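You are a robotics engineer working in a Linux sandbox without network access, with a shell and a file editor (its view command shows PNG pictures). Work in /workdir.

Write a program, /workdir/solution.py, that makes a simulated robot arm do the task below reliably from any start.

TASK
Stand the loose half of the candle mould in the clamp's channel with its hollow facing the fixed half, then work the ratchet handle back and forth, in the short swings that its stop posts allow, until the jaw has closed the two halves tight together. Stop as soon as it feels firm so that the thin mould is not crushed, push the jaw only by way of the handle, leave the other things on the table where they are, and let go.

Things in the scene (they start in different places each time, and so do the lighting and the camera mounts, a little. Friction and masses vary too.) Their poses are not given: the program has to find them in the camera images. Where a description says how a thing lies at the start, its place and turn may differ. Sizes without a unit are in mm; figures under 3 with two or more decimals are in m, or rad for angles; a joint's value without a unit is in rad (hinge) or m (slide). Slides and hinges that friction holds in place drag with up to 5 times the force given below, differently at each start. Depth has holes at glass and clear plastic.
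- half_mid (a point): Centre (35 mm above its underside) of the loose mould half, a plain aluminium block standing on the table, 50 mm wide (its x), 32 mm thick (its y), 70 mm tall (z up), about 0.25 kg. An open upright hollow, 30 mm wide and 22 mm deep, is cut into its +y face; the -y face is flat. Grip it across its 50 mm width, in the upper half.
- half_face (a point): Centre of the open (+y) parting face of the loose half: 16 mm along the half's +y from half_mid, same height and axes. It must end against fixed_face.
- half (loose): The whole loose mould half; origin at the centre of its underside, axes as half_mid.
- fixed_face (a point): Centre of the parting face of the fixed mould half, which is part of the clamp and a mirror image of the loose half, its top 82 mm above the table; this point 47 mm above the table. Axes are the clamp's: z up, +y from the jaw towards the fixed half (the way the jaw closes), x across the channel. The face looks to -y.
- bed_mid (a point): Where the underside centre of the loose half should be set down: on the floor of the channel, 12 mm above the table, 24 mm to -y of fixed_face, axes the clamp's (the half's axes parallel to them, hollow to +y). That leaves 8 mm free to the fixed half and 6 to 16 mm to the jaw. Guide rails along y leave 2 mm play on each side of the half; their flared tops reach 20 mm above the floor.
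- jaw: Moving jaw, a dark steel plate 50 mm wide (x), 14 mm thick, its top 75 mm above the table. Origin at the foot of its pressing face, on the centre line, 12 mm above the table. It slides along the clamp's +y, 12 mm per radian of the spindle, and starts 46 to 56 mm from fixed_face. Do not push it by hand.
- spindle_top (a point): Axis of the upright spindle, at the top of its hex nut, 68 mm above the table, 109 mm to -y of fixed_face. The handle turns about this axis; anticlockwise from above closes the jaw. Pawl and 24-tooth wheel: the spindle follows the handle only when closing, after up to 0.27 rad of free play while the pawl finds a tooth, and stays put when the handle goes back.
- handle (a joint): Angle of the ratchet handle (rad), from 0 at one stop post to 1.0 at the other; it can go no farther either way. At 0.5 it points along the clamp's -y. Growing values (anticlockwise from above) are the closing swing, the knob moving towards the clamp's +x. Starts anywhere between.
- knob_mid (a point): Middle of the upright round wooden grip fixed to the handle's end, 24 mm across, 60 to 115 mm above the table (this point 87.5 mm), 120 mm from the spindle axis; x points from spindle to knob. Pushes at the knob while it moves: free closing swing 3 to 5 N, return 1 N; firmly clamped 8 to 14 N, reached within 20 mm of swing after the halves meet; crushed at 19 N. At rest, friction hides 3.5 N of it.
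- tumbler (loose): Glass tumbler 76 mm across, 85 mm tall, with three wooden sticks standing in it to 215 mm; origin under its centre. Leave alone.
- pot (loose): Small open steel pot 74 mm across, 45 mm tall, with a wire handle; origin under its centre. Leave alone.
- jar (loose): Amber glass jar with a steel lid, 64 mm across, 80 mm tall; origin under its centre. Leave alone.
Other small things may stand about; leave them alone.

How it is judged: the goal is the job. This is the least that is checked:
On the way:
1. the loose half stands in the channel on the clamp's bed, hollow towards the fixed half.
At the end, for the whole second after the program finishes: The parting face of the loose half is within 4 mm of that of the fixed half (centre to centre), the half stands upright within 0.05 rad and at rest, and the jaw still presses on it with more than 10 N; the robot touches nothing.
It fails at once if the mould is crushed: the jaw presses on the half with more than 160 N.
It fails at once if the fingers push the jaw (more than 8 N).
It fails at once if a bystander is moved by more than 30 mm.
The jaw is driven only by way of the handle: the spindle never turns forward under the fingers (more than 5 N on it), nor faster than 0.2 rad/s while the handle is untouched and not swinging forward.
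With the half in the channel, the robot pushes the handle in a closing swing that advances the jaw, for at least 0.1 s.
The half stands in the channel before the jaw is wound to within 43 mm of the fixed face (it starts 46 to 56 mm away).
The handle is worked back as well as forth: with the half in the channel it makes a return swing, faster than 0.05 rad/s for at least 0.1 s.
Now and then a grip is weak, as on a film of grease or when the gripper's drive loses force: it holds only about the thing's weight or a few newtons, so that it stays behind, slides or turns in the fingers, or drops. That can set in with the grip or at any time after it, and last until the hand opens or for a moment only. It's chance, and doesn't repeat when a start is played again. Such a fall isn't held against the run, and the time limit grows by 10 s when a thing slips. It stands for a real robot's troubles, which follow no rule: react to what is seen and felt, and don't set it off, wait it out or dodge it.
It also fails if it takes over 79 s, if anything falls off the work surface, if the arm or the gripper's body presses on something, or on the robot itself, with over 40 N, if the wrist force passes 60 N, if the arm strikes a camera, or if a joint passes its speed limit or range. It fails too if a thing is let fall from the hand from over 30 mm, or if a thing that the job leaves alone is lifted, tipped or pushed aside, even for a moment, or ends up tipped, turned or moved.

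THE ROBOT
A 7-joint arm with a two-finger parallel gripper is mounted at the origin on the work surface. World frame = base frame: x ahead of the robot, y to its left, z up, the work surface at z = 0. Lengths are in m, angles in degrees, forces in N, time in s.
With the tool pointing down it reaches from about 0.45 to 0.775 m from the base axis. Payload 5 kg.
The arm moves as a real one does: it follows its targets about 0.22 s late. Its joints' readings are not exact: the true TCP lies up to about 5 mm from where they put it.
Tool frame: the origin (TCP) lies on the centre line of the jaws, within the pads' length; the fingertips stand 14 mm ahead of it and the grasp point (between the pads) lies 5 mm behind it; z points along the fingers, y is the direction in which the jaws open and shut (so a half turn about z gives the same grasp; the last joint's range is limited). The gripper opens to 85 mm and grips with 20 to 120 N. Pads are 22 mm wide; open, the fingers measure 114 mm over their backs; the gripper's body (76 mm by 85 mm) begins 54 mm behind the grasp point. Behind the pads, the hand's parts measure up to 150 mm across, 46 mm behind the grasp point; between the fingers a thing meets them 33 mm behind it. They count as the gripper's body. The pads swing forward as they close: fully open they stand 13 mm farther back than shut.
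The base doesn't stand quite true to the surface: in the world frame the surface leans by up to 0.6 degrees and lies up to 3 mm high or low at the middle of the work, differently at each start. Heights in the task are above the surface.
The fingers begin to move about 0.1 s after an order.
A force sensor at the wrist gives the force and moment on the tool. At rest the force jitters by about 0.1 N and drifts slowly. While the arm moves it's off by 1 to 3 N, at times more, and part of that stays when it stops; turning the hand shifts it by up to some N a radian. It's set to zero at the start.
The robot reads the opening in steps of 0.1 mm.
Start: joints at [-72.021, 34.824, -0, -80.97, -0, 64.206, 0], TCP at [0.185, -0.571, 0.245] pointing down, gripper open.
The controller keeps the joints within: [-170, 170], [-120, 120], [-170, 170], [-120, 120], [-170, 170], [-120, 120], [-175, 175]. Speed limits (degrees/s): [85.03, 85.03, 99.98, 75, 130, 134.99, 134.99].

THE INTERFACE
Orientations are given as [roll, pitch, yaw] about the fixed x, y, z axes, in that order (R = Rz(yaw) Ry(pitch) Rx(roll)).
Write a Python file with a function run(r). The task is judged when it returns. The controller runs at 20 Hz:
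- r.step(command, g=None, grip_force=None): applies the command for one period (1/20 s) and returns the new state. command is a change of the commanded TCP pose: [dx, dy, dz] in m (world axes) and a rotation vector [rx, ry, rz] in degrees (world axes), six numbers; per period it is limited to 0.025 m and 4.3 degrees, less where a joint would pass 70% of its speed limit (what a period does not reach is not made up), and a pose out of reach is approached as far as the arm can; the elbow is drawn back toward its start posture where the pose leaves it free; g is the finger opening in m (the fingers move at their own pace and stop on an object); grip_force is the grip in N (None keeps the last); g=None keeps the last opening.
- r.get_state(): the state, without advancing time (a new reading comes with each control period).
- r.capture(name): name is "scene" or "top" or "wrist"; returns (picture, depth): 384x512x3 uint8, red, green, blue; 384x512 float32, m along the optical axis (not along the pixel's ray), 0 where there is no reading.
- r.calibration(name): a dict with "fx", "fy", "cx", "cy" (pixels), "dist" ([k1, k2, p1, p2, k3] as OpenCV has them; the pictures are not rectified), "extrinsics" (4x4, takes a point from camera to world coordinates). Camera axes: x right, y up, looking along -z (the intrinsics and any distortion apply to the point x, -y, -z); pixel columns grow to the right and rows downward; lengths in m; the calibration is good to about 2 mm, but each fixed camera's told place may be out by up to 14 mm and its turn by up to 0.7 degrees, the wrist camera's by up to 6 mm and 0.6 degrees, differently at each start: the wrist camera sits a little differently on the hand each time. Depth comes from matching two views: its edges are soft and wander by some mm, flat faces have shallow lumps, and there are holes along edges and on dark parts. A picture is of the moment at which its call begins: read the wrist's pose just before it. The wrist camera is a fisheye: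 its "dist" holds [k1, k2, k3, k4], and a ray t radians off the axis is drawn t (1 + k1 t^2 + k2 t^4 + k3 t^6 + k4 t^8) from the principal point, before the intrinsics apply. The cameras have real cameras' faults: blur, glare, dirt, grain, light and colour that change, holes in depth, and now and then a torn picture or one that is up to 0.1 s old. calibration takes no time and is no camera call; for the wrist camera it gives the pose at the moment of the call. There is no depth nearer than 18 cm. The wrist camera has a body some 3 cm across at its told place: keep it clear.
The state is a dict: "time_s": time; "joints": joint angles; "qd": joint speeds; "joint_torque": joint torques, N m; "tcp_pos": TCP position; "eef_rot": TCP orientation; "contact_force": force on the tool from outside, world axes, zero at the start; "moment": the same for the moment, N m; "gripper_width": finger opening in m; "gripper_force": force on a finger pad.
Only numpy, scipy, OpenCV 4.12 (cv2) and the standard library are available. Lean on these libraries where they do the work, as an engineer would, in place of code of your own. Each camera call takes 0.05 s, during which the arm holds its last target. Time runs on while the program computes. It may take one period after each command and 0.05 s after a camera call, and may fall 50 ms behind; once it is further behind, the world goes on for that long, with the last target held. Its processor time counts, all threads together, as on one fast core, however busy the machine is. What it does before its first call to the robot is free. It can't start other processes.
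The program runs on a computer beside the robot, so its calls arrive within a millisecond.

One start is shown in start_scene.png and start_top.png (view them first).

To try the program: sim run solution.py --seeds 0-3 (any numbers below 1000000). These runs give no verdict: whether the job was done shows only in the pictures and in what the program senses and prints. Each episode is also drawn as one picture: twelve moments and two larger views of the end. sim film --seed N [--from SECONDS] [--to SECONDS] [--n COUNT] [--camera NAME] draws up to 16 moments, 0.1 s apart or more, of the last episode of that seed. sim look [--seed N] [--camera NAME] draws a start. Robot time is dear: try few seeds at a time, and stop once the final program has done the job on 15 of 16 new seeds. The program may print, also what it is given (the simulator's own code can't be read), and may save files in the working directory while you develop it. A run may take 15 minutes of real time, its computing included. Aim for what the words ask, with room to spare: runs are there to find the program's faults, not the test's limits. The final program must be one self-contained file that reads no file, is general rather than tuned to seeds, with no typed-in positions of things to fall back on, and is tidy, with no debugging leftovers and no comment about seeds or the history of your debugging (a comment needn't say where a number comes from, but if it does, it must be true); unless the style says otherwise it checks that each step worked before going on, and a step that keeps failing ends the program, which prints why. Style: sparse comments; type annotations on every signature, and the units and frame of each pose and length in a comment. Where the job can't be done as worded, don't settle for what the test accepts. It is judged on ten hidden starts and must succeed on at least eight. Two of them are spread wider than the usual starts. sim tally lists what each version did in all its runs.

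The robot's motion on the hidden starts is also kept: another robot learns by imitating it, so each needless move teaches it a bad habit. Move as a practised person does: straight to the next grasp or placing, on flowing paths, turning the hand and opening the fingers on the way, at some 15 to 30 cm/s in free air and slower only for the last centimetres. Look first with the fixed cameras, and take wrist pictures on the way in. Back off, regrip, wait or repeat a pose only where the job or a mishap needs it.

View /workdir/start_scene.png

View /workdir/start_top.png

```bash
cd /workdir; ls -la; sim --help; sim run --help; sim look --help; sim film --help; nproc; python3 -c "import matplotlib; print(matplotlib.__version__)"; python3 -V
```

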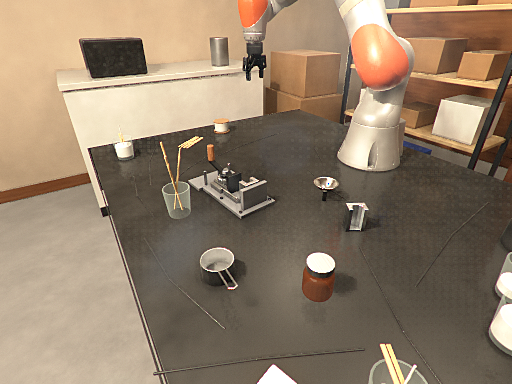

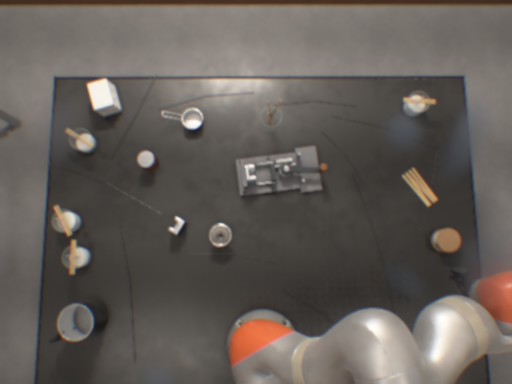

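```text
total 496
drwxr-xr-x  3 agent agent   4096 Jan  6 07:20 .
drwxr-xr-x 23 root  root    4096 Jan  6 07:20 ..
drwxr-xr-x  2 agent agent   4096 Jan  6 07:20 pics
-rw-r--r--  1 agent agent 317472 Jan  1  1970 start_scene.png
-rw-r--r--  1 agent agent 172176 Jan  1  1970 start_top.png
usage: sim [-h] {run,look,film,tally} ...

positional arguments:
  {run,look,film,tally}

options:
  -h, --help            show this help message and exit
usage: sim run [-h] [--seeds SEEDS] [--film] program

positional arguments:
  program

options:
  -h, --help     show this help message and exit
  --seeds SEEDS
  --film
usage: sim look [-h] [--seed SEED] [--camera CAMERA]

options:
  -h, --help       show this help message and exit
  --seed SEED
  --camera CAMERA
usage: sim film [-h] [--seed SEED] [--from START] [--to STOP] [--n N]
                [--camera CAMERA]

options:
  -h, --help       show this help message and exit
  --seed SEED
  --from START
  --to STOP
  --n N
  --camera CAMERA
4
Python 3.13.15
Traceback (most recent call last):
  File "<string>", line 1, in <module>
    import matplotlib; print(matplotlib.__version__)
    ^^^^^^^^^^^^^^^^^
ModuleNotFoundError: No module named 'matplotlib'
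```

```bash
cd /workdir; mkdir -p d; cat > cap.py <<'E'
import numpy as np, pickle, time, os
def run(r):
    s=r.get_state()
    out={'state':s}
    for n in ['top','scene','wrist']:
        out[n]=[(r.calibration(n),)+tuple(r.capture(n)) for _ in range(3)]
    k=len([f for f in os.listdir('d') if f.startswith('cap')])
    pickle.dump(out,open(f'd/cap{k}_{int(time.time()*1000)%100000}.pkl','wb'))
    print(s)
    for n in ['top','scene','wrist']: print(n,r.calibration(n))
E
sim run cap.py --seeds 0-0; ls d pics
```

```text
seed 0: ran (1.75 s)
  peaks (forces smoothed over 0.04 s; joint_speed as a share of its limit): {'wrist_N': 0.03, 'joint_speed': 0.0}
  printed:
    {'time_s': 0.0, 'joints': array([-7.20208888e+01,  3.48243336e+01,  1.83203909e-04, -8.09703436e+01,
            3.54267109e-06,  6.42054592e+01,  1.79447582e-04]), 'qd': array([-0.09238374, -0.04252627, -0.07060079, -0.02454082,  0.03478871,
            0.12650981,  0.01230657]), 'joint_torque': array([-9.41283117e-02, -5.79869382e+01, -5.62489757e-01,  2.39280943e+01,
           -6.48582722e-01,  8.74639865e-04,  1.30988014e-02]), 'tcp_pos': array([ 0.18520051, -0.57069059,  0.24532185]), 'eef_rot': array([-1.79999892e+02,  1.36394358e-04, -7.20209194e+01]), 'contact_force': array([0., 0., 0.]), 'moment': array([-0.00142449, -0.00092141, -0.00214265]), 'gripper_force': 0.0, 'gripper_width': 0.085426}
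    top {'fx': 485.21599999999995, 'fy': 484.65066666666667, 'cx': 252.108, 'cy': 179.77733333333333, 'dist': array([0., 0., 0., 0., 0.]), 'extrinsics': array([[-0.01299157,  0.98458345, -0.17443238,  0.30048188],
           [-0.99990022, -0.01375976, -0.00319529,  0.02402548],
           [-0.00554617,  0.17437347,  0.98466397,  1.673097  ],
           [ 0.        ,  0.        ,  0.        ,  1.        ]])}
    scene {'fx': 293.08000000000004, 'fy': 293.168, 'cx': 257.48400000000004, 'cy': 186.324, 'dist': array([-0.0326 ,  0.03686, -0.00016, -0.00024, -0.01284]), 'extrinsics': array([[-0.86087788, -0.25874031,  0.43811268,  0.93994957],
           [ 0.50852572, -0.4663883 ,  0.72379801,  0.66829031],
           [ 0.01705491,  0.84589326,  0.53307947,  0.53564212],
           [ 0.        ,  0.        ,  0.        ,  1.        ]])}
    wrist {'fx': 338.72, 'fy': 339.5733333333334, 'cx': 255.5, 'cy': 191.5, 'dist': array([ 0.36997,  1.08953, -2.08584,  0.91086]), 'extrinsics': array([[-9.51102476e-01,  2.92399812e-01,  9.95310528e-02,
             1.97975544e-01],
           [-3.08875497e-01, -9.00279542e-01, -3.06745290e-01,
            -6.53182306e-01],
           [-8.64943398e-05, -3.22488908e-01,  9.46573239e-01,
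             3.73051089e-01],
           [ 0.00000000e+00,  0.00000000e+00,  0.00000000e+00,
             1.00000000e+00]])}
1 run
d:
cap0_31808.pkl

pics:
```

```bash
cd /workdir; rm d/*; sed -i "s/    print(s)//; s/    for n in \['top','scene','wrist'\]: print.*//" cap.py; for s in 0 1 2 3 4 5 6 7; do sim run cap.py --seeds $s-$s >/dev/null; mv d/cap* d/s$s.pkl; done; ls d pics
cat > v.py <<'E'
import pickle,cv2,numpy as np
rows=[]
for s in range(8):
    o=pickle.load(open(f'd/s{s}.pkl','rb'))
    rows.append(np.hstack([o[n][0][1] for n in ['top','scene']]))
cv2.imwrite('a.png',np.hstack([np.vstack(rows[:4]),np.vstack(rows[4:])])[...,::-1])
E
python3 v.py
```

View /workdir/a.png

```text
d:
s0.pkl
s1.pkl
s2.pkl
s3.pkl
s4.pkl
s5.pkl
s6.pkl
s7.pkl

pics:
```

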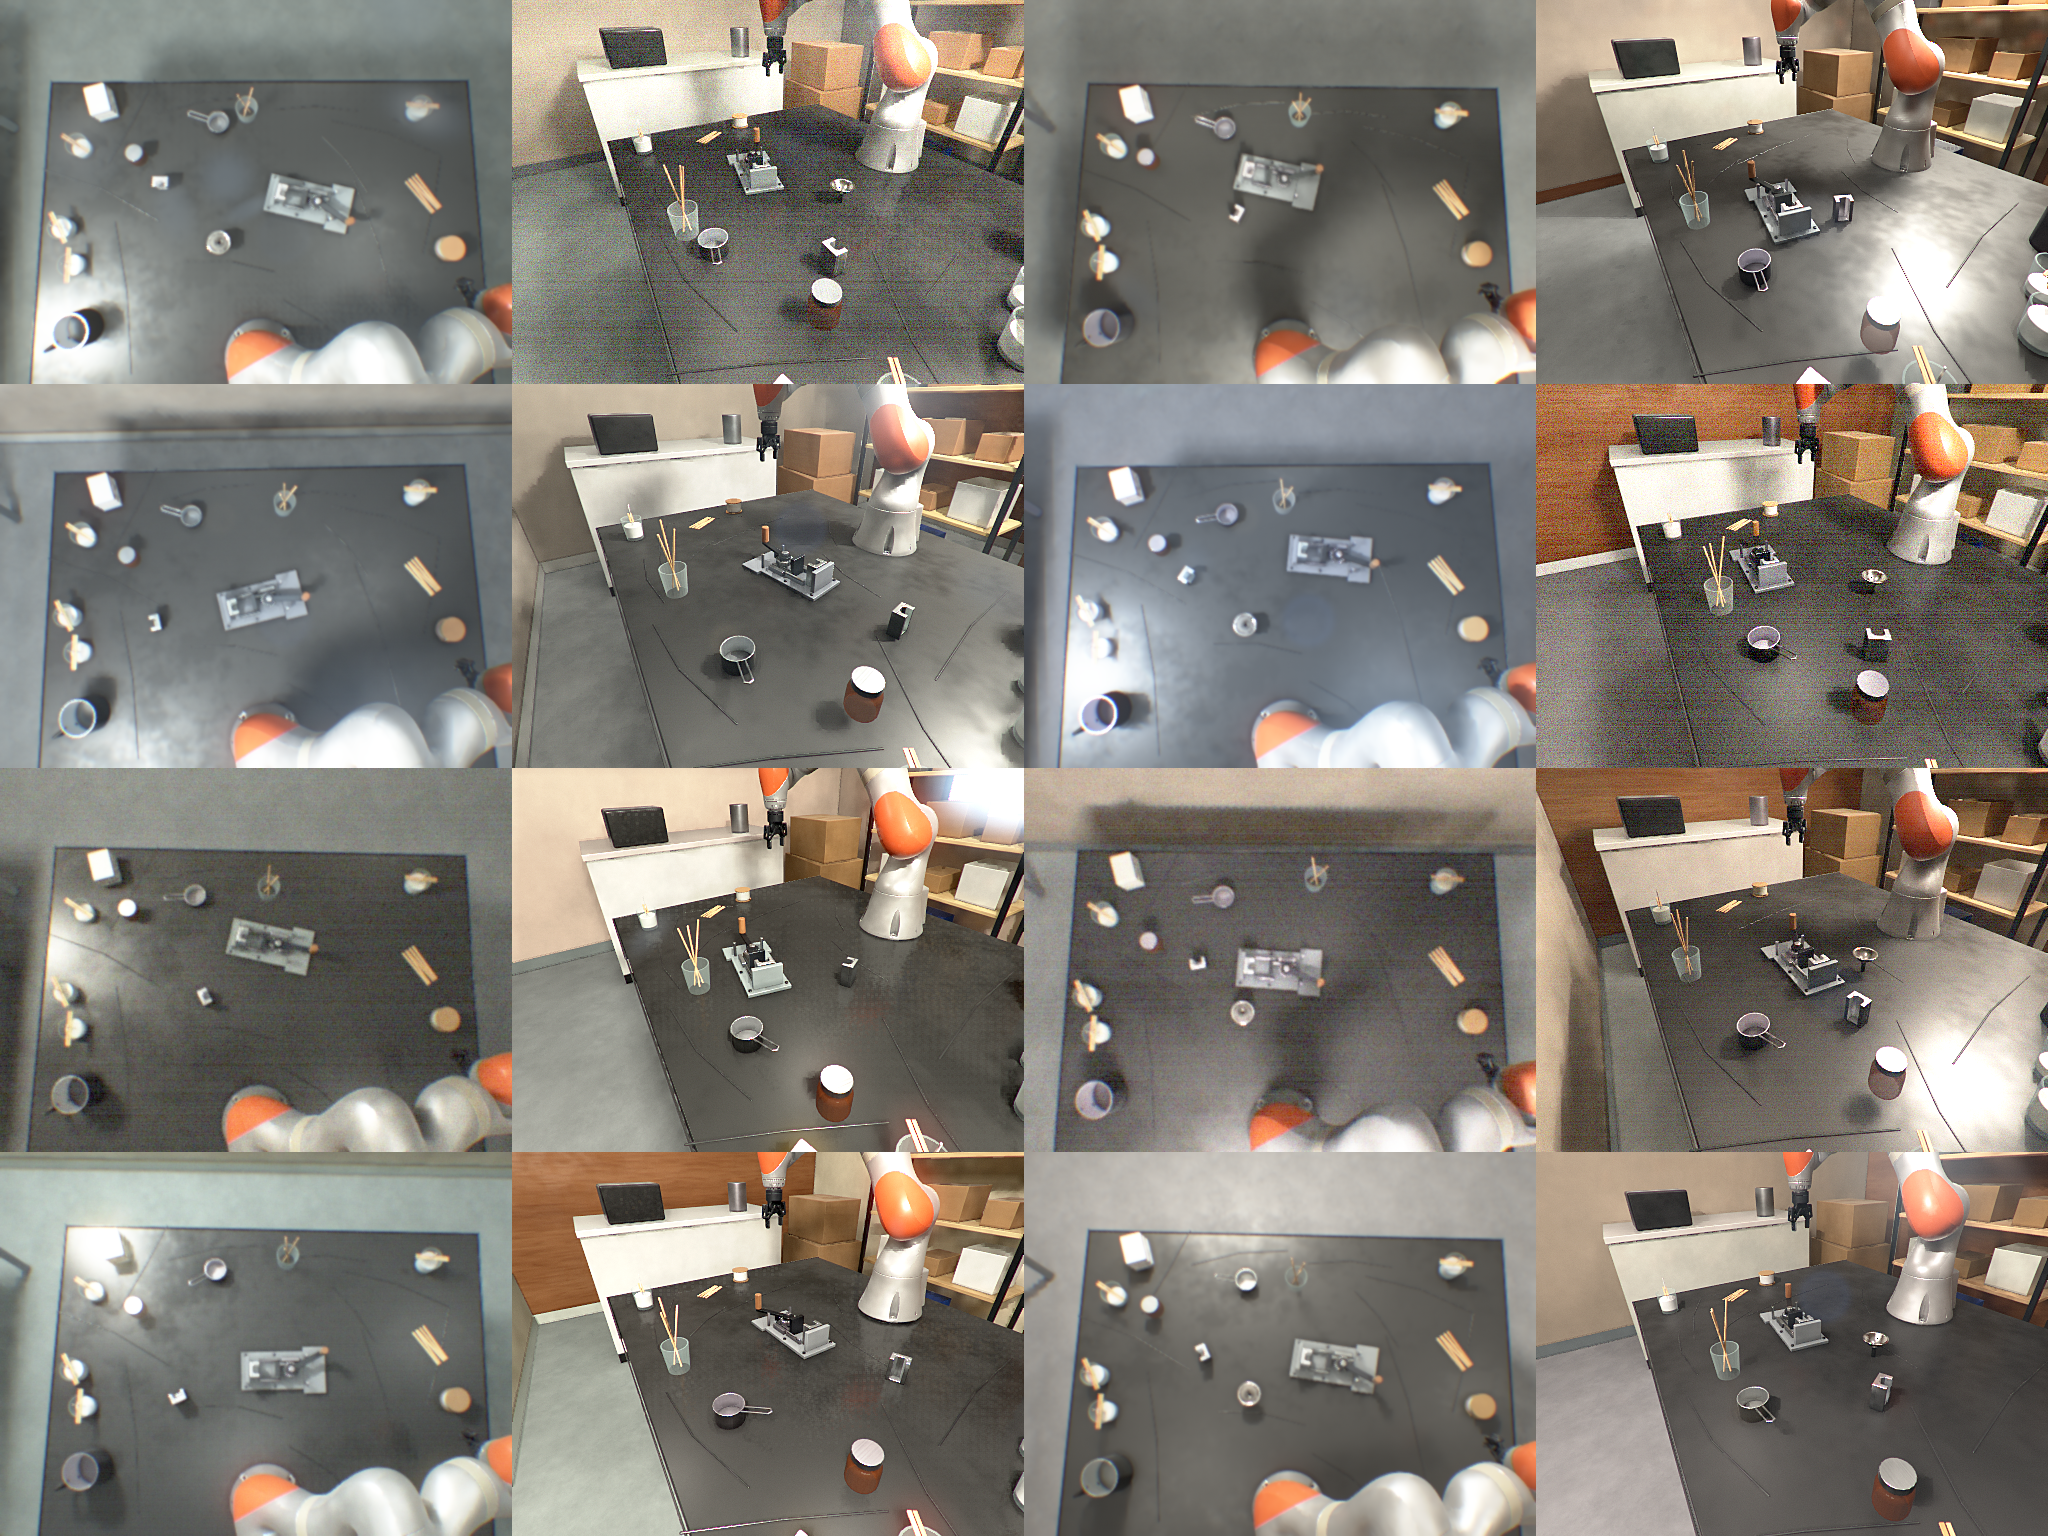

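```bash
cd /workdir; cat > lib.py <<'E'
import pickle,cv2,numpy as np
def rays(c,fish):
    u,v=np.meshgrid(np.arange(512.),np.arange(384.))
    K=np.array([[c['fx'],0,c['cx']],[0,c['fy'],c['cy']],[0,0,1]])
    p=np.stack([u,v],-1).reshape(-1,1,2)
    n=(cv2.fisheye.undistortPoints(p,K,np.array(c['dist'])) if fish else cv2.undistortPoints(p,K,np.array(c['dist']))).reshape(384,512,2)
    return np.dstack([n[...,0],-n[...,1],-np.ones((384,512))])
def cloud(c,d,fish=False):
    T=c['extrinsics'];P=(rays(c,fish)*d[...,None])@T[:3,:3].T+T[:3,3]
    P[d<=0]=np.nan
    return P
def col(z,lo=-.01,hi=.12):
    im=cv2.applyColorMap(np.clip((np.nan_to_num(z)-lo)/(hi-lo)*255,0,255).astype(np.uint8),cv2.COLORMAP_TURBO);im[np.isnan(z)]=0
    return im
E
cat > v.py <<'E'
from lib import *
rows=[]
for s in range(4):
    o=pickle.load(open(f'd/s{s}.pkl','rb'))
    rows.append(np.hstack([col(cloud(o[n][0][0],o[n][0][2],n=='wrist')[...,2]) for n in ['top','scene','wrist']]+[o['wrist'][0][1][...,::-1]]))
cv2.imwrite('a.png',np.vstack(rows))
E
python3 v.py
```

View /workdir/a.png

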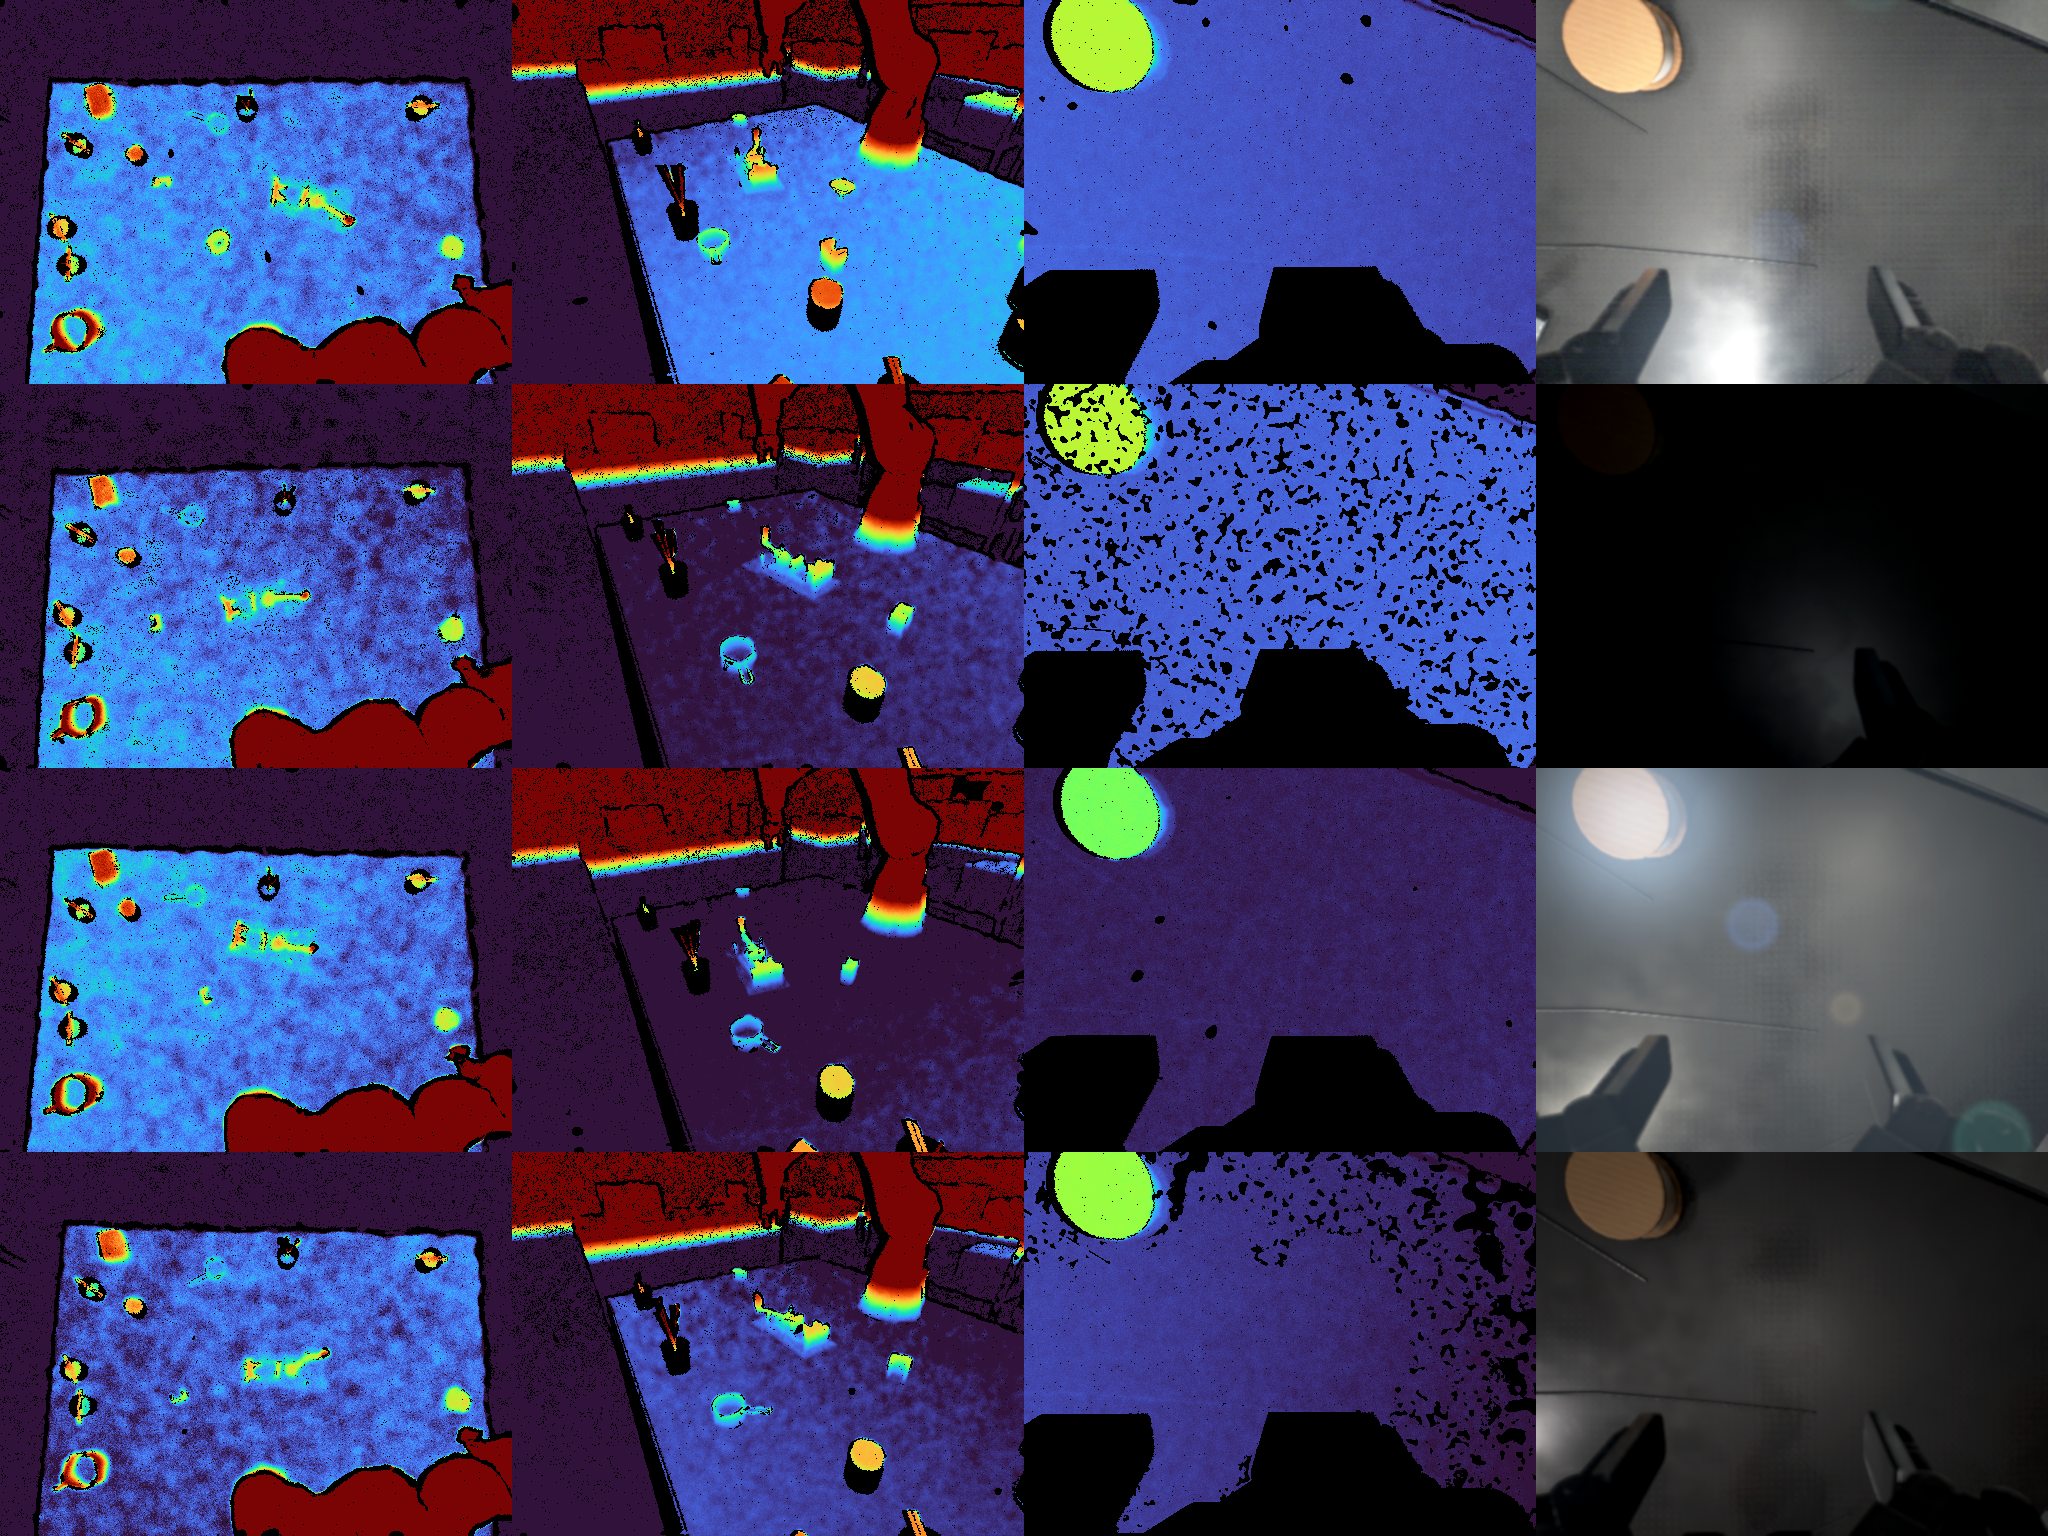

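```bash
cd /workdir; cat >> lib.py <<'E'
def level(P):
    P=P.reshape(-1,3);P=P[np.isfinite(P[:,2])]
    P=P[(P[:,0]>.2)&(P[:,0]<.9)&(abs(P[:,1])<.55)]
    A=np.c_[P[:,:2],np.ones(len(P))];k=np.array([0,0,np.median(P[:,2])])
    for t in (.02,.01,.006,.004):
        m=abs(P[:,2]-A@k)<t;k=np.linalg.lstsq(A[m],P[m,2],rcond=None)[0]
    Q=P.copy();Q[:,2]-=A@k
    return Q,k
def ortho(P,x0,x1,y0,y1,res):
    H=np.full((int((x1-x0)/res),int((y1-y0)/res)),-1.)
    i=((x1-P[:,0])/res).astype(int);j=((y1-P[:,1])/res).astype(int)
    m=(i>=0)&(j>=0)&(i<H.shape[0])&(j<H.shape[1])
    np.maximum.at(H,(i[m],j[m]),P[m,2]);H[H==-1]=np.nan
    return H
E
cat > v.py <<'E'
from lib import *
rows=[]
for s in range(4):
    o=pickle.load(open(f'd/s{s}.pkl','rb'));r=[]
    for n in ['top','scene']:
        d=np.stack([x[2] for x in o[n]]);d[d==0]=np.nan;d=np.nan_to_num(np.nanmedian(d,0))
        Q,k=level(cloud(o[n][0][0],d));print(s,n,k)
        r.append(cv2.resize(col(ortho(Q,.3,.9,-.45,.55,.004)),None,fx=3.5,fy=3.5,interpolation=0))
    rows.append(np.hstack(r))
cv2.imwrite('a.png',np.vstack(rows))
E
python3 v.py 2>/dev/null
cat > cap2.py <<'E'
import numpy as np, pickle
from scipy.spatial.transform import Rotation as R
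def run(r):
    s=r.get_state();p=s['tcp_pos'].copy();yaw=s['eef_rot'][2];out=[]
    def go(q,y,T):
        nonlocal p,yaw
        n=int(T*20);q=np.array(q);u=np.linspace(0,1,n+1);u=np.diff(3*u*u-2*u**3)
        for k in u: r.step(list((q-p)*k)+[0,0,(y-yaw)*k])
        p=q;yaw=y
        for _ in range(10): r.step([0]*6)
        out.append((r.get_state(),r.calibration('wrist'))+tuple(r.capture('wrist')))
    go([.55,-.15,.25],-90,2.5)
    go([.55,-.15,.18],-90,1)
    go([.55,-.08,.16],-90,1)
    go([.56,-.0,.16],-90,1)
    go([.56,-.06,.17],0,1.6)
    go([.56,-.06,.17],90,1.6)
    go([.58,.30,.17],0,2)
    go([.58,.30,.17],-90,1.6)
    pickle.dump(out,open('d/w0.pkl','wb'))
E
sim run cap2.py --seeds 0-0
cat > v2.py <<'E'
from lib import *
o=pickle.load(open('d/w0.pkl','rb'))
r=[np.hstack([x[2][...,::-1],col(cloud(x[1],x[3],True)[...,2])]) for x in o]
cv2.imwrite('b.png',np.hstack([np.vstack(r[:4]),np.vstack(r[4:])]))
E
python3 v2.py
```

View /workdir/a.png

View /workdir/b.png

```text
0 top [-0.00258183  0.007367    0.01211509]
0 scene [-0.00770281  0.01383402  0.01407585]
1 top [-0.01134814  0.01060679  0.01186229]
1 scene [-0.0063396   0.00542634 -0.0053634 ]
2 top [0.00842122 0.00947838 0.00686207]
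2 scene [ 0.00170932  0.01749205 -0.01857671]
3 top [ 0.00597826 -0.00476023  0.0009557 ]
3 scene [ 0.01203651 -0.00109658 -0.01019783]
seed 0: ran (18.0 s)
  peaks (forces smoothed over 0.04 s; joint_speed as a share of its limit): {'wrist_N': 0.94, 'joint_speed': 0.61}
seed 0 drawn, picture: /workdir/pics/film_10_0.png
1 run
```

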